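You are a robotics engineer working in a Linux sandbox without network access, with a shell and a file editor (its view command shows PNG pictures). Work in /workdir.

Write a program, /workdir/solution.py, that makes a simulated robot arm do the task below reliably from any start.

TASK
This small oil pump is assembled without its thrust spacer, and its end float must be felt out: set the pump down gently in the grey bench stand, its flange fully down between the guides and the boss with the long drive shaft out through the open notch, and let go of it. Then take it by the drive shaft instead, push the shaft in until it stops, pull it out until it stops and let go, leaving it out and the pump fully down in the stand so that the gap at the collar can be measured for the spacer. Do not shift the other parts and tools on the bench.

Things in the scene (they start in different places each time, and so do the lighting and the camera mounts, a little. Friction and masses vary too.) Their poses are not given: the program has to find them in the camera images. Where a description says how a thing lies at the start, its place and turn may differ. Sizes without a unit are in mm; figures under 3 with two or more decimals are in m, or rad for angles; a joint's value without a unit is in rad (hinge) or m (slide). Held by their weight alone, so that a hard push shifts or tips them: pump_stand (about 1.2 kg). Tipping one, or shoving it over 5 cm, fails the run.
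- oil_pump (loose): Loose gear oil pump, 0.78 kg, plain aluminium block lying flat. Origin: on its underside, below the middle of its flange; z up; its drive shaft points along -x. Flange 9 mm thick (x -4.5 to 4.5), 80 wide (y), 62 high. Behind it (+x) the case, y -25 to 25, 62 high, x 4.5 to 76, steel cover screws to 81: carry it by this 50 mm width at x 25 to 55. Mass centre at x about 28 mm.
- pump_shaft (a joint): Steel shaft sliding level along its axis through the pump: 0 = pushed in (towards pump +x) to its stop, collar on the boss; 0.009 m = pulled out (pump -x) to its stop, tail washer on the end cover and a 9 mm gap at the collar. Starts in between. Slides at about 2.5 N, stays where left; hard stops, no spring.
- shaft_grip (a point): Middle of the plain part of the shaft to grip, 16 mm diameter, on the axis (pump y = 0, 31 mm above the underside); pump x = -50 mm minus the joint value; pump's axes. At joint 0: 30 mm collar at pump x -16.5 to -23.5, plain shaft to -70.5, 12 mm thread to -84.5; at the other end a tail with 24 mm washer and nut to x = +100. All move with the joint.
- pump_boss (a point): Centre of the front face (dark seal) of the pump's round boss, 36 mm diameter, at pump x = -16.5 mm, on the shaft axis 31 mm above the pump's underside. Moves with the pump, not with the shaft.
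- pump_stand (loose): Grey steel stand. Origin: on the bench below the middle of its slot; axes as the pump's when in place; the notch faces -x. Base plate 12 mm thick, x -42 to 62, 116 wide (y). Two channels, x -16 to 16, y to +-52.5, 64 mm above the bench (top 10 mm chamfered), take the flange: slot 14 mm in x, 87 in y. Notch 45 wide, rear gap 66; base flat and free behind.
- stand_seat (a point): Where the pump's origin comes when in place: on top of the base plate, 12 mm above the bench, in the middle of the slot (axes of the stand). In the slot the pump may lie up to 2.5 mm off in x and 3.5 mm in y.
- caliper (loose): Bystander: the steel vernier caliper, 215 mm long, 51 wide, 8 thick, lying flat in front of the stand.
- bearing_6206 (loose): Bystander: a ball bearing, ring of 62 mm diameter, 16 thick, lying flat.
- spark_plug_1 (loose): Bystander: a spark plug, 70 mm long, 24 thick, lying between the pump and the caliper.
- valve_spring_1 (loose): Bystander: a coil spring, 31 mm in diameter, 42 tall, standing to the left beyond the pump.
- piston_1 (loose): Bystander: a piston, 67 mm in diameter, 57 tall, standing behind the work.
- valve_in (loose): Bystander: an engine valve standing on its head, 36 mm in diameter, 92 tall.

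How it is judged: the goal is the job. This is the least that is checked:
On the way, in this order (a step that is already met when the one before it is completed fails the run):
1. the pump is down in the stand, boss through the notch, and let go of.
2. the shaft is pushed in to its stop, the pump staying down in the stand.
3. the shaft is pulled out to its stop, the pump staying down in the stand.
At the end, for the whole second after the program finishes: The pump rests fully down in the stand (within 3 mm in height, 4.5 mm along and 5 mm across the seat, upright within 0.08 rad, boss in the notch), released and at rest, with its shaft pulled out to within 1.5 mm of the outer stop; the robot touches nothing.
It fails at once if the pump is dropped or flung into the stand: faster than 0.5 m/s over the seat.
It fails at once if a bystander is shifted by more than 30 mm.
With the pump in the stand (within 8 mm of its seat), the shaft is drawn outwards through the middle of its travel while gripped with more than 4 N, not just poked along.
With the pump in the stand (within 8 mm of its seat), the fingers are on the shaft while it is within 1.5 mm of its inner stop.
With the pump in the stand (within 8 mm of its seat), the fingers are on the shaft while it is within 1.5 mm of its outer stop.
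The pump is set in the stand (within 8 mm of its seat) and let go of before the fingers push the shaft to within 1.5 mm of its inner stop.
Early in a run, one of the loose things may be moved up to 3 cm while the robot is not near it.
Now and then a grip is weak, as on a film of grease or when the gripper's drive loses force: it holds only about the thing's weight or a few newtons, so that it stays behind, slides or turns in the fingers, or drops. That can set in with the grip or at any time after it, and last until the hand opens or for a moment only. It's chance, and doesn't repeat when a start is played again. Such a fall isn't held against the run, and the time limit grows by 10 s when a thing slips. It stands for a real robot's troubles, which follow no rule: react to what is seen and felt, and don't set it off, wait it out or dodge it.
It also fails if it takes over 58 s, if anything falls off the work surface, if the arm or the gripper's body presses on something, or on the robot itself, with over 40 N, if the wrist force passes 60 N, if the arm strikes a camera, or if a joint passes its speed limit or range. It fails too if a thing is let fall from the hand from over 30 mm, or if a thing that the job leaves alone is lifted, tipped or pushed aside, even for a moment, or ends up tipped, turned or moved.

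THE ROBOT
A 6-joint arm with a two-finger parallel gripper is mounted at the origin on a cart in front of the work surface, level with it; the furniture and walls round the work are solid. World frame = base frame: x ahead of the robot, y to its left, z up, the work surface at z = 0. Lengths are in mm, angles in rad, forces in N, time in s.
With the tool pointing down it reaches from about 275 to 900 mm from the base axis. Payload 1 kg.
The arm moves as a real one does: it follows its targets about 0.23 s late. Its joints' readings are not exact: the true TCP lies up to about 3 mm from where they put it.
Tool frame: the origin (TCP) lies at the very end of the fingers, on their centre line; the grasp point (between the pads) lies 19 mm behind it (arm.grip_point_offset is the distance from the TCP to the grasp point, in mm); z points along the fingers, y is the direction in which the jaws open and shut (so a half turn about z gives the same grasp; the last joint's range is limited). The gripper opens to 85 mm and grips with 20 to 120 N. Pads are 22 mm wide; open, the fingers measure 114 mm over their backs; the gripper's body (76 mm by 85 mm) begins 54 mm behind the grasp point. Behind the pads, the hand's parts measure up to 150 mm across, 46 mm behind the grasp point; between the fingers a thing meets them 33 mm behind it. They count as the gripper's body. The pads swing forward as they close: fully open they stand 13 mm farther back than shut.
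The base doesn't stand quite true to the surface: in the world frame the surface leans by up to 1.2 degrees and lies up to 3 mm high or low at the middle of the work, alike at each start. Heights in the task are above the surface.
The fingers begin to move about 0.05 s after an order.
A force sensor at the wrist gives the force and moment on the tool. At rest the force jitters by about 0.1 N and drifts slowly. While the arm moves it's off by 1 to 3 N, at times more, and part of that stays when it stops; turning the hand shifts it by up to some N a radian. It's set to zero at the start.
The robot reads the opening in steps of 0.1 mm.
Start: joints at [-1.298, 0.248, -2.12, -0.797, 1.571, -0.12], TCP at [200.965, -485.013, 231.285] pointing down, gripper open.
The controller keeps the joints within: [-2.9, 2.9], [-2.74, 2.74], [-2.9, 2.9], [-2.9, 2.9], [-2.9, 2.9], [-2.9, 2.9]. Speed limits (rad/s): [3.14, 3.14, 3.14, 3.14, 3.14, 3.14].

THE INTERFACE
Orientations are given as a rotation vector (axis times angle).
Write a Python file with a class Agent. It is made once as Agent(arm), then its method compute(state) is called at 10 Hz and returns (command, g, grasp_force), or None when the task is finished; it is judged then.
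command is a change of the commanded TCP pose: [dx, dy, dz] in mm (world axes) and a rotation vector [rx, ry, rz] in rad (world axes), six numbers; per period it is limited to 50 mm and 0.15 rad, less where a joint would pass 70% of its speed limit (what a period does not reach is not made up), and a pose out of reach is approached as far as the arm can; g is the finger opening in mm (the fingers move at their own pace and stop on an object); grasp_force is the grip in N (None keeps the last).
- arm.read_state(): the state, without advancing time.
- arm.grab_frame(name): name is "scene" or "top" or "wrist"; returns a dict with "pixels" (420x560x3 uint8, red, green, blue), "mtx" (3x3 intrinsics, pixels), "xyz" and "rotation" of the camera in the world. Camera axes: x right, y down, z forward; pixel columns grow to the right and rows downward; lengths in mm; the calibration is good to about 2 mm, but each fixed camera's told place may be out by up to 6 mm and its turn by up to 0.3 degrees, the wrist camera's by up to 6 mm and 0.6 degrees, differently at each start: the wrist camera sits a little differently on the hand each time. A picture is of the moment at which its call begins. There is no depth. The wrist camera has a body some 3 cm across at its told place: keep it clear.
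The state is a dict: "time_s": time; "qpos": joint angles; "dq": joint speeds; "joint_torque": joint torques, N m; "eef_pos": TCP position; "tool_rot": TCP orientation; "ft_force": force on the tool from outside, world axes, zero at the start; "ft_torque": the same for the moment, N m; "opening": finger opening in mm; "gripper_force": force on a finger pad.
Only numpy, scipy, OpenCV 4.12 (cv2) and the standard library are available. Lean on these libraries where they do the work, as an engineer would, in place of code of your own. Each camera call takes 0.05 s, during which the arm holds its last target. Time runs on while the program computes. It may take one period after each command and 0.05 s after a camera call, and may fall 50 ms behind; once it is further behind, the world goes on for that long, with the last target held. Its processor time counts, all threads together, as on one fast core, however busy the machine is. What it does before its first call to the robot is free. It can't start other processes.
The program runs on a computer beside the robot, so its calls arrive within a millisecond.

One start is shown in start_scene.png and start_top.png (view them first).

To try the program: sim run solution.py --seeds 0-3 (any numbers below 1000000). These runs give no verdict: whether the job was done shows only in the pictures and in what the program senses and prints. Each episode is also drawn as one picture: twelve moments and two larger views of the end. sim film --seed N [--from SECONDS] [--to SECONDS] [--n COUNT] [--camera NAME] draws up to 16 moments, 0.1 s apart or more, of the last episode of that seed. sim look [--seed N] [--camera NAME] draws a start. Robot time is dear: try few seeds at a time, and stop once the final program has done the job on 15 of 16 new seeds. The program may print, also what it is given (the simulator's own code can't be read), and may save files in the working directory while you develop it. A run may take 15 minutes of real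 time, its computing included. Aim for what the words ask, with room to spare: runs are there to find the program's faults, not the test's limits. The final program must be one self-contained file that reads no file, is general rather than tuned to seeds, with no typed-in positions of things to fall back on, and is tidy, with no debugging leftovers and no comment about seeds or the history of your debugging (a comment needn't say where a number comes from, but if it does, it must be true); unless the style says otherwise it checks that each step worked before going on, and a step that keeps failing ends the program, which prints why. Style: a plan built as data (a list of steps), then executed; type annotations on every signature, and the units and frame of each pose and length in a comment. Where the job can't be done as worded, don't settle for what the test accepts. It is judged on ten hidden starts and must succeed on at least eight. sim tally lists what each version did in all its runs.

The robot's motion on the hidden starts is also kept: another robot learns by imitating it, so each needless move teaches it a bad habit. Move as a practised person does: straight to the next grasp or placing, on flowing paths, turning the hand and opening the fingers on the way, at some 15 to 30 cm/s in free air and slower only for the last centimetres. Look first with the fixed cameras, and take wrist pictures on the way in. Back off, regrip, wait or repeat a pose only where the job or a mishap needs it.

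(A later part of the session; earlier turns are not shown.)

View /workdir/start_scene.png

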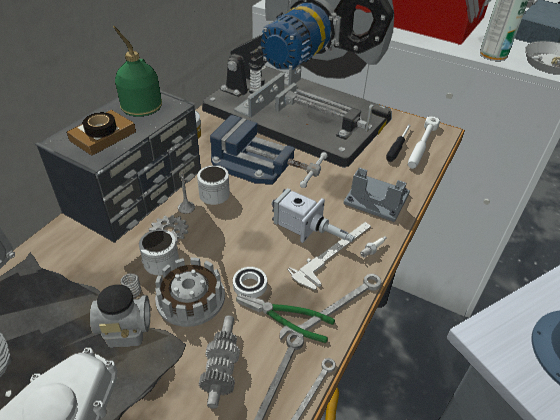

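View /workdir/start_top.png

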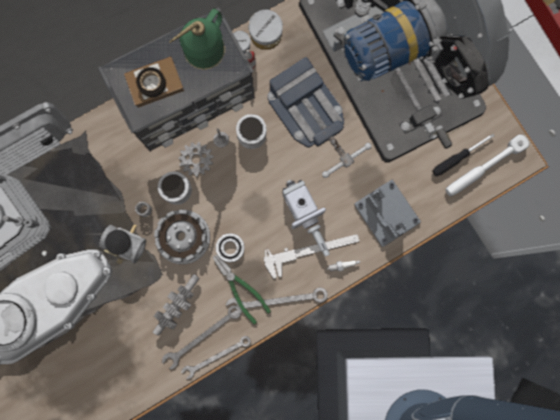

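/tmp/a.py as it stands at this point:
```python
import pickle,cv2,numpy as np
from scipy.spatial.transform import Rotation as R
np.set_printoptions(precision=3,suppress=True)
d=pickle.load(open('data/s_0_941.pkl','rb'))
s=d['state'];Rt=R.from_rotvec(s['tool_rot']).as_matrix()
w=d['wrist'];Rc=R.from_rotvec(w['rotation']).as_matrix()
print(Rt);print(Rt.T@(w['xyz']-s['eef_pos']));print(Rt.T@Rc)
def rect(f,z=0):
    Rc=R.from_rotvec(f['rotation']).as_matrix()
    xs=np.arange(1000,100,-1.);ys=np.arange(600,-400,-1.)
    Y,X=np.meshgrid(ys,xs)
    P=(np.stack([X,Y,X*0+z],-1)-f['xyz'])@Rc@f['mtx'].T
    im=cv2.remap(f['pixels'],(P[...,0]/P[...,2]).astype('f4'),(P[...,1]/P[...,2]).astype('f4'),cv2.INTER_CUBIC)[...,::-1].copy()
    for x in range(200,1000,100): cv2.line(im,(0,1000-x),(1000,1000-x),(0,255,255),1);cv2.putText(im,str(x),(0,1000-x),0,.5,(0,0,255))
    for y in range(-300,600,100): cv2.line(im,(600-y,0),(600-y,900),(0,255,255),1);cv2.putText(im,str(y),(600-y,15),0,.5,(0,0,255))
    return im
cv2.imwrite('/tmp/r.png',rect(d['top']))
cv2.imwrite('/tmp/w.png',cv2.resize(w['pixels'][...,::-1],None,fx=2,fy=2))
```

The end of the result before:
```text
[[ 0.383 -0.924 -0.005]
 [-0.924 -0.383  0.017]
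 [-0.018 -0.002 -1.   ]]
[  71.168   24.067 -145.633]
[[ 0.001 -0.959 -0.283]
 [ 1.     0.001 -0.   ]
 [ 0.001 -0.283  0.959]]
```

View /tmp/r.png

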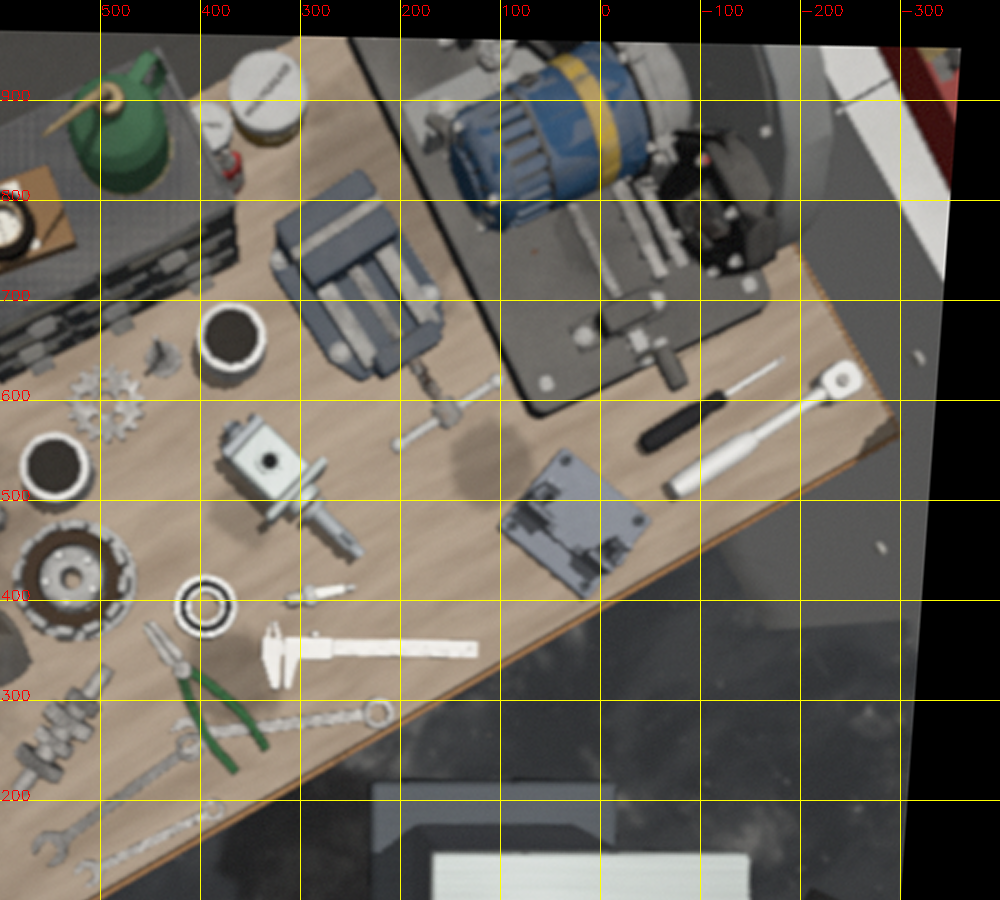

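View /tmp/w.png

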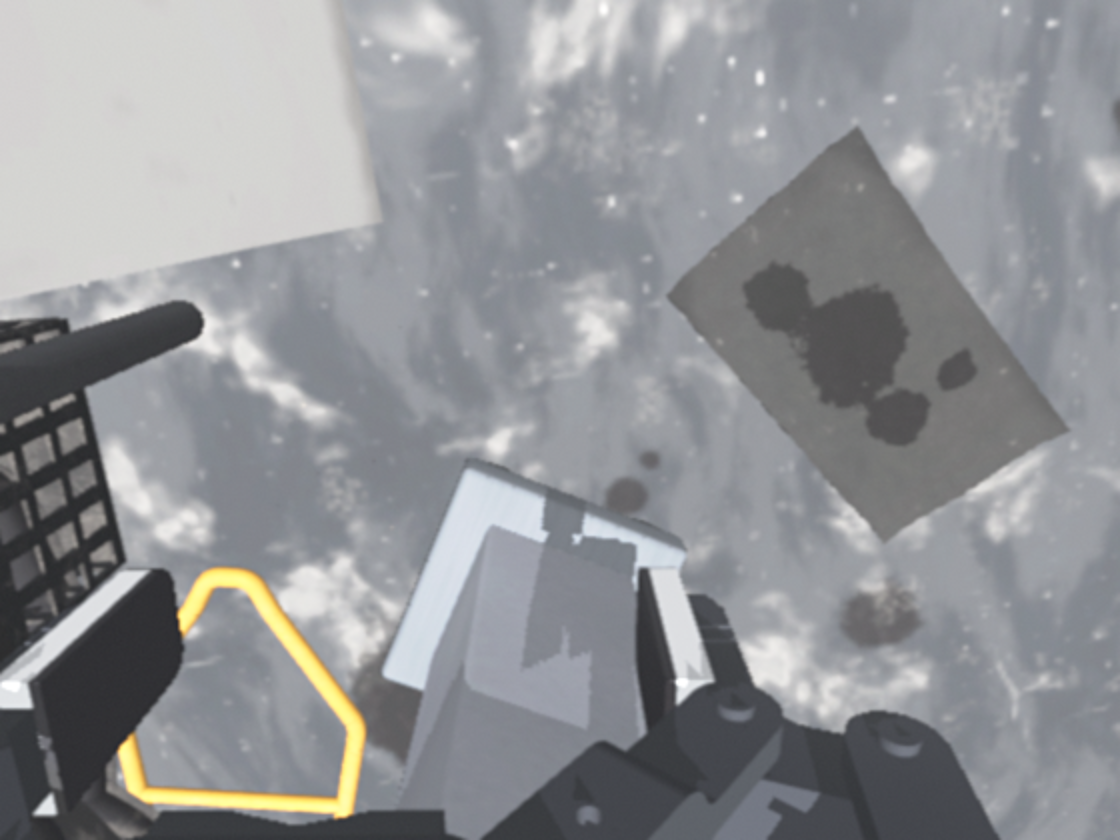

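```bash
cd /workdir; cat > survey.py <<'E'
import numpy as np, pickle
from scipy.spatial.transform import Rotation as R
def down(y): return R.from_euler('z',y)*R.from_euler('x',np.pi)
class Agent:
    def __init__(self, arm):
        self.arm=arm; s=arm.read_state(); print(s)
        self.p=s['eef_pos'].copy(); self.r=R.from_rotvec(s['tool_rot']); self.log=[]; self.fr=[]
        self.g=self.run()
    def snap(self,names=('wrist',)):
        for n in names:
            s=self.arm.read_state(); f=self.arm.grab_frame(n); f['name']=n; f['state']=s; self.fr.append(f)
    def go(self,p,yaw,T,every=0):
        p0,r0=self.p.copy(),self.r; dr=(down(np.radians(yaw))*r0.inv()).as_rotvec(); n=int(T*10)
        for i in range(1,n+1):
            u=i/n;u=u*u*(3-2*u)
            q=p0+(np.array(p)-p0)*u; r=R.from_rotvec(dr*u)*r0
            c=np.r_[q-self.p,(r*self.r.inv()).as_rotvec()]; self.p,self.r=q,r
            if every and i%every==0: self.snap()
            yield c
    def stop(self,n=6):
        for i in range(n): yield np.zeros(6)
        self.snap()
    def run(self):
        self.snap(('top','scene'))
        yield from self.go([460,50,200],-50,3.0,3); yield from self.stop()
        yield from self.go([460,50,100],-50,1.0); yield from self.stop()
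        self.snap(('top','scene'))
        yield from self.go([520,320,180],48,2.0,3); yield from self.stop()
        yield from self.go([520,320,90],48,1.0); yield from self.stop()
        self.snap(('top','scene'))
        yield from self.go([470,265,90],48,1.0); yield from self.stop()
        yield from self.go([520,320,110],138,1.7); yield from self.stop()
        yield from self.go([520,320,110],190,1.2); yield from self.stop()
        yield from self.go([485,20,110],130,2.0,3); yield from self.stop()
    def compute(self,s):
        self.log.append((s,self.p.copy(),self.r.as_rotvec()))
        c=next(self.g,None)
        if c is None:
            pickle.dump((self.log,self.fr),open('/workdir/data/survey.pkl','wb')); return None
        return c,85,None
E
sim run survey.py --seeds 1; ls pics; cat > /tmp/a.py <<'E'
import pickle,cv2,numpy as np
from scipy.spatial.transform import Rotation as R
np.set_printoptions(precision=2,suppress=True,linewidth=200)
log,fr=pickle.load(open('data/survey.pkl','rb'))
for s,p,r in log[:110]: print(round(s['time_s'],2),p,s['eef_pos']-p,(R.from_rotvec(s['tool_rot'])*R.from_rotvec(r).inv()).as_rotvec()*57.3,s['ft_force'],s['ft_torque'])
for i,f in enumerate(fr):
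    s=f['state'];print(i,f['name'],round(s['time_s'],2),s['eef_pos'],R.from_rotvec(s['tool_rot']).inv().apply(f['xyz']-s['eef_pos']),s['qpos'])
    cv2.imwrite(f'/tmp/f{i}.png',cv2.resize(f['pixels'][...,::-1],None,fx=2,fy=2,interpolation=cv2.INTER_CUBIC))
ims=[cv2.putText(f['pixels'][...,::-1].copy(),str(i),(5,25),0,1,(0,0,255),2) for i,f in enumerate(fr)]
ims=[cv2.resize(i,None,fx=.6,fy=.6,interpolation=cv2.INTER_AREA) for i in ims]
while len(ims)%6: ims.append(ims[0]*0)
cv2.imwrite('/tmp/m.png',np.vstack([np.hstack(ims[i:i+6]) for i in range(0,len(ims),6)]))
E
python /tmp/a.py
```

View /tmp/m.png

```text
seed 1: ran (20.8 s)
  peaks (forces smoothed over 0.04 s; joint_speed as a share of its limit): {'wrist_N': 1.1, 'joint_speed': 0.42}
  printed:
    {'time_s': 0.0, 'qpos': array([-1.29802905,  0.25332472, -2.12686464, -0.79083828,  1.57088345,
           -0.12009397]), 'dq': array([-0.00252374,  0.01509937, -0.02207543,  0.01950989,  0.00105159,
            0.00209342]), 'joint_torque': array([-1.27847472e-01, -2.09605478e+01,  1.20484566e+01, -3.43583110e+00,
            9.38475695e-03,  2.03324806e-02]), 'eef_pos': array([ 199.67817346, -480.20551011,  224.36398277]), 'tool_rot': array([-2.60211488,  1.73837393,  0.02194663]), 'ft_force': array([0., 0., 0.]), 'ft_torque': array([0.0065754 , 0.00438335, 0.00247768]), 'gripper_force': 0.0, 'opening': 85.351}
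seed 1 drawn, picture: /workdir/pics/film_5_1.png
1 run
film_5_1.png
0.0 [ 199.68 -480.21  224.36] [0. 0. 0.] [-0.  0.  0.] [0. 0. 0.] [0.01 0.   0.  ]
0.2 [ 200.53 -478.48  224.28] [-0.94 -1.47 -0.27] [ 0.06  0.02 -0.06] [-0.02  0.35 -0.69] [ 0.02  0.01 -0.  ]
0.3 [ 202.99 -473.45  224.05] [-3.3  -6.89  0.51] [-0.02 -0.   -0.22] [0.08 0.1  0.18] [-0.01 -0.01 -0.01]
0.45 [ 206.97 -465.36  223.68] [ -5.07 -14.5    4.43] [-0.56 -0.15 -0.43] [-0.21  0.16  0.65] [-0.02 -0.   -0.  ]
0.55 [ 212.33 -454.44  223.18] [ -8.12 -21.65   5.87] [-0.7  -0.19 -0.65] [0.07 0.31 0.33] [-0.01  0.    0.  ]
0.65 [ 218.96 -440.93  222.56] [-10.86 -28.18   6.99] [-0.81 -0.22 -0.84] [ 0.05  0.   -0.58] [-0.02  0.01  0.  ]
0.8 [ 226.75 -425.06  221.83] [-10.78 -29.07   7.76] [-0.89 -0.27 -0.8 ] [0.03 0.16 0.  ] [ 0.03 -0.01  0.  ]
0.9 [ 235.58 -407.08  221.  ] [-14.42 -37.21   8.53] [-0.96 -0.28 -1.08] [-0.05  0.11  0.19] [-0.01  0.01  0.01]
1.0 [ 245.34 -387.2   220.09] [-17.21 -43.09   8.8 ] [-0.94 -0.28 -1.29] [-0.13 -0.54  0.88] [-0.02  0.02  0.  ]
1.15 [ 255.91 -365.68  219.1 ] [-15.56 -39.98   8.8 ] [-0.93 -0.32 -1.13] [-0.54  0.34 -1.09] [ 0.06 -0.01  0.01]
1.25 [ 267.17 -342.74  218.05] [-19.27 -48.28   9.41] [-0.98 -0.33 -1.44] [ 0.06 -0.19  0.21] [-0.03  0.    0.01]
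1.35 [ 279.01 -318.63  216.94] [-21.71 -53.49   9.59] [-0.95 -0.34 -1.63] [-0.23 -0.23  0.38] [ 0.01  0.01 -0.01]
1.5 [ 291.31 -293.57  215.79] [-18.73 -47.38   9.44] [-0.93 -0.4  -1.38] [ 0.1   0.71 -0.24] [0.07 0.01 0.01]
1.6 [ 303.96 -267.81  214.6 ] [-22.18 -55.05  10.02] [-0.97 -0.42 -1.68] [-0.71  1.14 -0.97] [-0.01  0.02  0.  ]
1.7 [ 316.84 -241.57  213.4 ] [-24.06 -59.27  10.19] [-0.93 -0.46 -1.84] [-0.9  -0.71 -0.43] [-0.    0.02  0.01]
1.85 [ 329.84 -215.1   212.18] [-20.02 -50.83   9.84] [-0.89 -0.53 -1.49] [0.48 1.16 1.68] [0.06 0.02 0.01]
1.95 [ 342.84 -188.63  210.97] [-23.1  -57.48  10.31] [-0.92 -0.54 -1.76] [ 0.95  0.5  -0.39] [-0.    0.03  0.  ]
2.05 [ 355.72 -162.4   209.76] [-24.5  -60.57  10.41] [-0.89 -0.56 -1.88] [-0.15  0.11  0.15] [ 0.01  0.01 -0.  ]
2.2 [ 368.37 -136.63  208.58] [-19.86 -50.68   9.91] [-0.84 -0.6  -1.47] [ 0.99  1.36 -1.14] [0.05 0.01 0.01]
2.3 [ 380.67 -111.58  207.42] [-22.41 -55.81  10.95] [-0.92 -0.68 -1.7 ] [0.72 0.37 0.12] [0.   0.03 0.01]
2.4 [392.51 -87.46 206.32] [-23.18 -57.39  11.74] [-0.96 -0.81 -1.76] [ 0.75 -0.79  1.54] [-0.    0.01  0.  ]
2.55 [403.77 -64.52 205.26] [-19.93 -45.84   9.72] [-0.79 -0.62 -1.33] [ 0.3   0.98 -0.57] [ 0.05 -0.    0.01]
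2.65 [414.34 -43.   204.27] [-21.59 -49.06   9.99] [-0.82 -0.63 -1.48] [0.37 0.2  0.78] [-0.    0.03  0.  ]
2.75 [424.09 -23.13 203.36] [-21.52 -48.99  10.03] [-0.79 -0.64 -1.48] [ 0.13 -0.16  1.2 ] [0.02 0.01 0.  ]
2.9 [432.93  -5.14 202.53] [-16.39 -38.19   9.51] [-0.75 -0.65 -1.06] [-0.23  1.05  0.02] [ 0.06 -0.    0.  ]
3.0 [440.72  10.73 201.8 ] [-17.09 -38.88   9.44] [-0.77 -0.62 -1.12] [-0.69 -0.25 -0.27] [0.02 0.03 0.01]
3.1 [447.35  24.24 201.18] [-15.98 -36.74   9.42] [-0.76 -0.64 -1.05] [ 0.05  0.09 -0.39] [ 0.03  0.01 -0.  ]
3.25 [452.71  35.15 200.68] [-10.75 -26.53   9.18] [-0.76 -0.73 -0.67] [ 0.82  1.35 -0.85] [0.06 0.01 0.  ]
3.35 [456.68  43.24 200.31] [ -9.03 -24.68   9.15] [-0.83 -0.79 -0.64] [-0.66 -0.24 -0.41] [ 0.03  0.02 -0.  ]
3.45 [459.15  48.27 200.08] [ -5.96 -20.41   8.98] [-0.84 -0.86 -0.51] [0.32 0.6  0.69] [ 0.03 -0.   -0.  ]
3.6 [460.  50. 200.] [ -1.94 -11.6    7.62] [-0.85 -0.68 -0.2 ] [ 0.57  0.62 -0.8 ] [0.05 0.01 0.01]
3.7 [460.  50. 200.] [-0.25 -8.04  7.23] [-0.88 -0.63 -0.1 ] [ 0.18  0.32 -0.69] [0.04 0.01 0.01]
3.8 [460.  50. 200.] [ 0.66 -6.17  7.08] [-0.89 -0.61 -0.05] [ 0.42  0.72 -0.38] [0.04 0.02 0.01]
3.9 [460.  50. 200.] [ 1.02 -5.41  7.  ] [-0.89 -0.6  -0.03] [-0.12  0.67 -0.24] [0.03 0.02 0.01]
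4.0 [460.  50. 200.] [ 1.19 -5.11  6.99] [-0.89 -0.59 -0.03] [ 0.03  0.64 -0.18] [0.03 0.02 0.  ]
4.1 [460.  50. 200.] [ 1.25 -4.97  6.97] [-0.89 -0.59 -0.02] [-0.03  0.62 -0.34] [0.04 0.01 0.01]
4.2 [460.  50. 200.] [ 1.27 -4.91  6.96] [-0.89 -0.58 -0.02] [ 0.04  0.53 -0.21] [0.03 0.01 0.01]
4.35 [460.   50.  197.2] [ 1.3  -4.85  9.74] [-0.89 -0.58 -0.01] [-0.09  0.67 -0.05] [0.02 0.02 0.  ]
4.45 [460.   50.  189.6] [ 1.16 -4.82 16.35] [-0.89 -0.46 -0.  ] [-0.1   0.24  0.24] [0.03 0.02 0.  ]
4.55 [460.   50.  178.4] [ 2.8  -4.88 25.32] [-0.9  -0.67 -0.01] [1.13 0.38 1.02] [ 0.03 -0.    0.  ]
4.65 [460.   50.  164.8] [ 2.58 -4.87 31.6 ] [-0.9  -0.66 -0.  ] [ 0.81 -0.38  0.62] [0.01 0.03 0.01]
4.75 [460.  50. 150.] [ 2.44 -4.86 35.84] [-0.9  -0.59 -0.  ] [0.7  0.44 0.88] [0.01 0.01 0.01]
4.85 [460.   50.  135.2] [ 2.67 -4.85 37.99] [-0.9  -0.58 -0.  ] [0.79 0.27 0.7 ] [0.01 0.01 0.01]
4.95 [460.   50.  121.6] [ 2.76 -4.84 37.49] [-0.89 -0.54 -0.  ] [-0.29 -0.43 -0.16] [0.03 0.01 0.01]
5.05 [460.   50.  110.4] [ 2.77 -4.86 34.38] [-0.89 -0.51 -0.  ] [-0.61  0.31 -0.01] [0.02 0.01 0.01]
5.15 [460.   50.  102.8] [ 2.71 -4.85 28.66] [-0.89 -0.47 -0.  ] [0.44 0.18 0.39] [0.02 0.   0.01]
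5.25 [460.  50. 100.] [ 2.52 -4.85 20.3 ] [-0.89 -0.43 -0.  ] [ 0.17  1.02 -1.12] [0.04 0.01 0.01]
5.35 [460.  50. 100.] [ 2.3  -4.84 12.55] [-0.89 -0.41 -0.  ] [ 0.18 -0.22 -0.17] [0.02 0.   0.01]
5.45 [460.  50. 100.] [ 2.02 -4.83  8.99] [-0.89 -0.48 -0.  ] [ 0.21  0.14 -0.11] [0.03 0.02 0.  ]
5.55 [460.  50. 100.] [ 1.99 -4.82  7.97] [-0.89 -0.58 -0.  ] [0.37 0.27 0.24] [0.02 0.02 0.  ]
5.65 [460.  50. 100.] [ 1.89 -4.84  7.63] [-0.9  -0.62 -0.01] [0.09 0.3  0.02] [0.02 0.01 0.  ]
5.75 [460.  50. 100.] [ 1.71 -4.83  7.42] [-0.9  -0.63 -0.  ] [0.13 0.48 0.21] [0.02 0.02 0.01]
5.85 [460.  50. 100.] [ 1.57 -4.82  7.26] [-0.9  -0.62 -0.  ] [0.09 0.24 0.24] [0.01 0.01 0.  ]
6.1 [460.44  51.96 100.58] [ 0.94 -6.78  6.44] [-0.89 -0.59 -0.72] [-0.04  0.34  0.35] [0.03 0.01 0.01]
6.2 [461.68  57.56 102.24] [ -0.35 -11.81   4.78] [-0.89 -0.61 -2.56] [-0.29  0.49  0.35] [0.01 0.02 0.  ]
6.35 [463.64  66.4  104.86] [ -2.9  -16.58   1.83] [-0.87 -0.5  -4.29] [-0.43  0.23 -0.43] [0.03 0.03 0.01]
6.45 [466.24  78.08 108.32] [ -4.45 -23.86  -0.57] [-0.86 -0.46 -6.83] [ 0.58  0.08 -0.58] [0.01 0.02 0.  ]
6.55 [469.38  92.19 112.5 ] [ -5.05 -30.31  -1.74] [-0.83 -0.63 -9.11] [0.2  1.16 0.54] [0.01 0.   0.01]
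6.7 [472.96 108.32 117.28] [ -4.88 -30.81  -1.59] [-0.78 -0.77 -9.35] [-0.91 -0.9   0.86] [0.05 0.   0.  ]
6.8 [476.9  126.07 122.54] [ -6.85 -38.14  -4.12] [ -0.77  -0.75 -11.82] [-0.36  0.84 -1.6 ] [0.02 0.02 0.02]
6.9 [481.12 145.04 128.16] [ -7.81 -43.17  -5.66] [ -0.68  -0.82 -13.59] [ 0.43  0.12 -0.77] [0.01 0.02 0.01]
7.05 [485.51 164.82 134.02] [ -6.55 -38.9   -4.2 ] [ -0.49  -0.96 -12.27] [ 1.29  1.35 -0.16] [0.07 0.02 0.01]
7.15 [490. 185. 140.] [ -8.45 -45.05  -6.58] [ -0.46  -0.89 -14.25] [-0.22  2.3  -0.23] [0.01 0.04 0.02]
7.25 [494.49 205.18 145.98] [ -8.92 -48.13  -7.53] [ -0.34  -0.92 -15.31] [ 0.22  0.28 -0.53] [0.01 0.02 0.01]
7.4 [498.88 224.96 151.84] [ -7.03 -40.52  -5.15] [ -0.11  -1.   -12.83] [0.19 1.02 0.44] [0.08 0.02 0.02]
7.5 [503.1  243.93 157.46] [ -8.53 -44.66  -6.86] [ -0.09  -0.89 -14.05] [0.17 0.22 0.52] [0.   0.04 0.01]
7.6 [507.04 261.68 162.72] [ -8.15 -45.12  -5.82] [  0.08  -1.01 -14.23] [ 0.15  1.07 -0.53] [0.01 0.02 0.02]
7.75 [510.62 277.81 167.5 ] [ -5.6  -35.43  -1.44] [  0.34  -1.17 -11.05] [-0.16  0.67  1.57] [0.07 0.02 0.02]
7.85 [513.76 291.92 171.68] [ -6.41 -36.59  -2.3 ] [  0.34  -1.03 -11.2 ] [-0.89  2.02 -0.35] [-0.    0.04  0.02]
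7.95 [516.36 303.6  175.14] [ -5.81 -34.22  -1.55] [  0.43  -1.   -10.36] [1.35 1.56 0.96] [0.01 0.01 0.02]
8.1 [518.32 312.44 177.76] [ -3.7  -24.11   1.44] [ 0.54 -0.97 -6.9 ] [-0.53  2.17  0.68] [0.05 0.02 0.03]
8.2 [519.57 318.04 179.42] [ -3.31 -21.3    2.01] [ 0.53 -0.89 -5.72] [ 0.04  2.55 -0.69] [0.01 0.02 0.02]
8.3 [520. 320. 180.] [ -2.1  -15.6    3.72] [ 0.56 -0.88 -3.69] [-0.51  2.2   0.79] [0.03 0.01 0.02]
8.4 [520. 320. 180.] [ -0.9  -10.01   5.33] [ 0.6  -0.85 -1.76] [0.24 1.8  0.33] [0.03 0.02 0.03]
8.5 [520. 320. 180.] [ 0.14 -7.09  6.21] [ 0.63 -0.83 -0.74] [0.09 1.67 0.07] [0.03 0.01 0.03]
8.6 [520. 320. 180.] [ 0.64 -5.92  6.49] [ 0.65 -0.81 -0.3 ] [-0.33  1.9  -0.13] [0.02 0.02 0.02]
8.7 [520. 320. 180.] [ 0.93 -5.43  6.64] [ 0.66 -0.8  -0.12] [-0.26  1.49 -0.03] [0.01 0.02 0.02]
8.8 [520. 320. 180.] [ 1.1  -5.18  6.75] [ 0.67 -0.8  -0.05] [-0.23  1.57 -0.05] [0.01 0.02 0.02]
8.9 [520. 320. 180.] [ 1.2  -5.05  6.82] [ 0.68 -0.8  -0.03] [-0.29  1.55  0.16] [0.   0.03 0.02]
9.05 [520.   320.   177.48] [ 1.24 -4.92  9.37] [ 0.69 -0.8  -0.01] [-0.22  1.54  0.08] [0.01 0.01 0.03]
9.15 [520.   320.   170.64] [ 1.16 -4.9  15.46] [ 0.66 -0.74 -0.  ] [-0.15  1.4   0.73] [0.01 0.02 0.02]
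9.25 [520.   320.   160.56] [ 1.71 -4.6  22.87] [ 0.66 -0.74 -0.  ] [0.15 1.76 0.35] [0.01 0.02 0.03]
9.35 [520.   320.   148.32] [ 2.76 -4.11 29.92] [ 0.76 -0.94 -0.  ] [-0.26  1.33  1.01] [0.03 0.02 0.03]
9.45 [520. 320. 135.] [ 1.85 -4.56 32.74] [ 0.69 -0.79 -0.  ] [-0.36  1.9   0.08] [0.   0.03 0.02]
9.55 [520.   320.   121.68] [ 1.71 -4.59 34.41] [ 0.68 -0.77 -0.  ] [0.26 2.24 0.65] [0.01 0.02 0.03]
9.65 [520.   320.   109.44] [ 1.7  -4.61 33.96] [ 0.67 -0.75 -0.  ] [0.23 1.06 0.29] [0.02 0.01 0.02]
9.75 [520.   320.    99.36] [ 1.65 -4.66 31.17] [ 0.65 -0.72 -0.  ] [-0.22  1.71  0.82] [0.02 0.01 0.03]
9.85 [520.   320.    92.52] [ 1.53 -4.71 26.02] [ 0.64 -0.69 -0.  ] [-0.01  1.31  0.28] [0.01 0.02 0.02]
9.95 [520. 320.  90.] [ 1.35 -4.8  18.68] [ 0.64 -0.69 -0.  ] [-0.08  1.43 -0.67] [0.01 0.01 0.02]
10.05 [520. 320.  90.] [ 1.23 -4.87 12.09] [ 0.65 -0.71 -0.01] [0.76 1.72 0.36] [0.02 0.02 0.02]
10.15 [520. 320.  90.] [ 1.36 -4.81  9.03] [ 0.67 -0.76 -0.01] [0.21 1.42 0.44] [0.01 0.01 0.02]
10.25 [520. 320.  90.] [ 1.59 -4.67  8.14] [ 0.71 -0.84 -0.  ] [0.26 1.42 0.17] [0.02 0.02 0.02]
10.35 [520. 320.  90.] [ 1.59 -4.67  7.73] [ 0.72 -0.85 -0.  ] [0.14 1.32 0.22] [0.02 0.02 0.02]
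10.45 [520. 320.  90.] [ 1.53 -4.72  7.45] [ 0.71 -0.85 -0.01] [0.22 1.55 0.38] [0.01 0.02 0.02]
10.55 [520. 320.  90.] [ 1.45 -4.74  7.26] [ 0.71 -0.84 -0.  ] [0.26 1.51 0.18] [0.02 0.02 0.02]
10.8 [518.6  318.46  90.  ] [ 2.73 -3.24  7.01] [ 0.7  -0.82 -0.  ] [0.24 1.58 0.17] [0.01 0.01 0.02]
10.9 [514.8  314.28  90.  ] [5.95 0.7  6.71] [ 0.71 -0.8   0.02] [0.59 1.82 0.57] [0.02 0.   0.01]
11.0 [509.2  308.12  90.  ] [8.77 5.54 4.99] [ 0.63 -0.65  0.12] [0.54 1.35 0.15] [ 0.03 -0.01  0.02]
11.1 [502.4  300.64  90.  ] [11.2   9.67  4.41] [ 0.6  -0.57  0.2 ] [-0.25  1.97 -0.14] [0.03 0.03 0.03]
11.2 [495.  292.5  90. ] [14.52 11.99  5.71] [ 0.66 -0.72  0.15] [-0.08  1.89  0.56] [0.02 0.   0.02]
11.3 [487.6  284.36  90.  ] [16.1  12.67  6.32] [ 0.67 -0.76  0.09] [-0.19  2.15  0.09] [0.02 0.01 0.03]
11.4 [480.8  276.88  90.  ] [16.29 12.28  6.69] [ 0.68 -0.79  0.05] [ 0.51  1.35 -0.67] [0.   0.01 0.02]
11.5 [475.2  270.72  90.  ] [14.94 10.66  6.8 ] [ 0.69 -0.79  0.04] [-0.08  1.33 -0.22] [0.01 0.03 0.02]
11.6 [471.4  266.54  90.  ] [12.29  7.62  6.92] [ 0.69 -0.8   0.03] [-0.84  1.72 -0.19] [-0.01  0.03  0.02]
11.7 [470. 265.  90.] [8.35 3.08 7.  ] [ 0.69 -0.81  0.01] [-0.56  1.35 -0.71] [-0.    0.03  0.02]
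11.8 [470. 265.  90.] [ 4.65 -1.11  7.02] [ 0.69 -0.81 -0.  ] [-0.18  1.61 -0.1 ] [-0.01  0.04  0.02]
11.9 [470. 265.  90.] [ 2.76 -3.26  7.04] [ 0.7  -0.82 -0.01] [-0.12  1.49  0.34] [-0.    0.03  0.03]
12.0 [470. 265.  90.] [ 2.   -4.11  7.04] [ 0.71 -0.82 -0.  ] [ 0.34  1.09 -0.18] [-0.    0.02  0.02]
12.1 [470. 265.  90.] [ 1.64 -4.46  6.99] [ 0.7  -0.82  0.  ] [ 0.25  1.45 -0.13] [0.01 0.02 0.02]
12.2 [470. 265.  90.] [ 1.46 -4.63  6.95] [ 0.7  -0.81  0.  ] [ 0.17  1.5  -0.03] [0.01 0.01 0.01]
0 top 0.0 [ 199.68 -480.21  224.36] [ -705.61  -424.87 -1111.84] [-1.3   0.25 -2.13 -0.79  1.57 -0.12]
1 scene 0.05 [ 199.55 -479.88  223.92] [-1192.25  -171.12  -464.35] [-1.3   0.25 -2.13 -0.79  1.57 -0.12]
2 wrist 0.3 [ 199.7  -480.34  224.57] [  71.12   24.08 -145.51] [-1.3   0.25 -2.13 -0.79  1.57 -0.12]
3 wrist 0.65 [ 208.1  -469.11  229.55] [  71.13   24.08 -145.49] [-1.28  0.23 -2.15 -0.81  1.57 -0.11]
4 wrist 1.0 [ 228.13 -430.29  228.89] [  71.12   24.09 -145.49] [-1.21  0.18 -2.23 -0.84  1.57 -0.07]
5 wrist 1.35 [ 257.29 -372.12  226.53] [  71.12   24.09 -145.5 ] [-1.11  0.11 -2.33 -0.87  1.57  0.01]
6 wrist 1.7 [ 292.78 -300.85  223.59] [  71.12   24.08 -145.49] [-0.95  0.04 -2.42 -0.9   1.57  0.12]
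7 wrist 2.05 [ 331.22 -222.97  220.17] [  71.12   24.09 -145.49] [-0.75  0.   -2.48 -0.93  1.57  0.28]
8 wrist 2.4 [ 369.33 -144.85  218.06] [  71.12   24.09 -145.5 ] [-0.53  0.01 -2.5  -0.95  1.57  0.45]
9 wrist 2.75 [402.58 -72.12 213.39] [  71.12   24.09 -145.5 ] [-0.33  0.05 -2.47 -0.96  1.56  0.61]
10 wrist 3.1 [431.37 -12.5  210.6 ] [  71.12   24.09 -145.5 ] [-0.17  0.11 -2.42 -0.96  1.56  0.74]
11 wrist 3.45 [453.19  27.86 209.06] [  71.12   24.1  -145.48] [-0.07  0.16 -2.36 -0.96  1.56  0.81]
12 wrist 4.2 [461.27  45.09 206.96] [  71.12   24.09 -145.49] [-0.03  0.18 -2.33 -0.96  1.56  0.84]
13 wrist 5.85 [461.57  45.18 107.26] [  71.12   24.09 -145.49] [-0.03  0.5  -2.42 -1.37  1.56  0.84]
14 top 5.9 [461.52  45.19 107.2 ] [ -268.83   -67.99 -1248.19] [-0.03  0.5  -2.42 -1.37  1.56  0.84]
15 scene 5.95 [461.46  45.19 107.13] [-831.74   21.74 -620.54] [-0.03  0.5  -2.42 -1.37  1.56  0.84]
16 wrist 6.2 [461.33  45.75 107.02] [  71.11   24.07 -145.51] [-0.03  0.5  -2.42 -1.37  1.56  0.84]
17 wrist 6.55 [464.32  61.87 110.76] [  71.12   24.08 -145.5 ] [ 0.01  0.49 -2.41 -1.34  1.56  0.77]
18 wrist 6.9 [473.31 101.87 122.5 ] [  71.13   24.09 -145.5 ] [ 0.09  0.47 -2.35 -1.27  1.56  0.6 ]
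19 wrist 7.25 [485.56 157.06 138.45] [  71.13   24.08 -145.51] [ 0.19  0.45 -2.27 -1.16  1.56  0.35]
20 wrist 7.6 [498.89 216.56 156.9 ] [  71.12   24.1  -145.5 ] [ 0.3   0.45 -2.16 -1.05  1.56  0.08]
21 wrist 7.95 [510.54 269.38 173.59] [  71.12   24.1  -145.49] [ 0.38  0.46 -2.04 -0.95  1.57 -0.18]
22 wrist 8.9 [521.2  314.95 186.82] [  71.12   24.08 -145.49] [ 0.44  0.49 -1.93 -0.87  1.58 -0.4 ]
23 wrist 10.55 [521.45 315.26  97.26] [  71.12   24.09 -145.49] [ 0.44  0.68 -1.98 -1.11  1.58 -0.4 ]
24 top 10.6 [521.41 315.24  97.18] [ -106.85  -140.26 -1255.39] [ 0.44  0.68 -1.98 -1.11  1.58 -0.4 ]
25 scene 10.65 [521.39 315.23  97.12] [-132.18 -700.16 -619.23] [ 0.44  0.68 -1.98 -1.11  1.58 -0.4 ]
26 wrist 12.3 [471.37 260.3   96.94] [  71.13   24.09 -145.5 ] [ 0.38  0.6  -2.2  -1.26  1.58 -0.45]
27 wrist 14.65 [521.24 315.04 117.03] [  71.12   24.09 -145.51] [ 0.43  0.63 -1.96 -1.01  1.59 -1.97]
28 wrist 16.5 [521.15 315.16 116.47] [  71.13   24.09 -145.49] [ 0.44  0.63 -1.94 -0.99  1.58 -2.88]
29 wrist 16.75 [521.15 315.15 116.46] [  71.12   24.08 -145.51] [ 0.44  0.63 -1.94 -0.99  1.58 -2.88]
30 wrist 17.1 [518.83 297.07 116.63] [  71.12   24.09 -145.5 ] [ 0.41  0.62 -1.98 -1.01  1.58 -2.84]
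31 wrist 17.45 [514.34 250.83 117.1 ] [  71.13   24.09 -145.5 ] [ 0.34  0.58 -2.07 -1.06  1.58 -2.75]
32 wrist 17.8 [507.47 189.33 117.33] [  71.12   24.09 -145.5 ] [ 0.24  0.54 -2.16 -1.12  1.58 -2.64]
33 wrist 18.15 [499.96 123.14 117.65] [  71.12   24.09 -145.5 ] [ 0.11  0.51 -2.25 -1.18  1.58 -2.53]
34 wrist 18.5 [493.07  64.58 117.84] [  71.12   24.08 -145.49] [-0.    0.49 -2.3  -1.21  1.58 -2.44]
35 wrist 19.45 [486.32  15.37 116.93] [  71.13   24.09 -145.5 ] [-0.1   0.48 -2.33 -1.23  1.59 -2.37]
```

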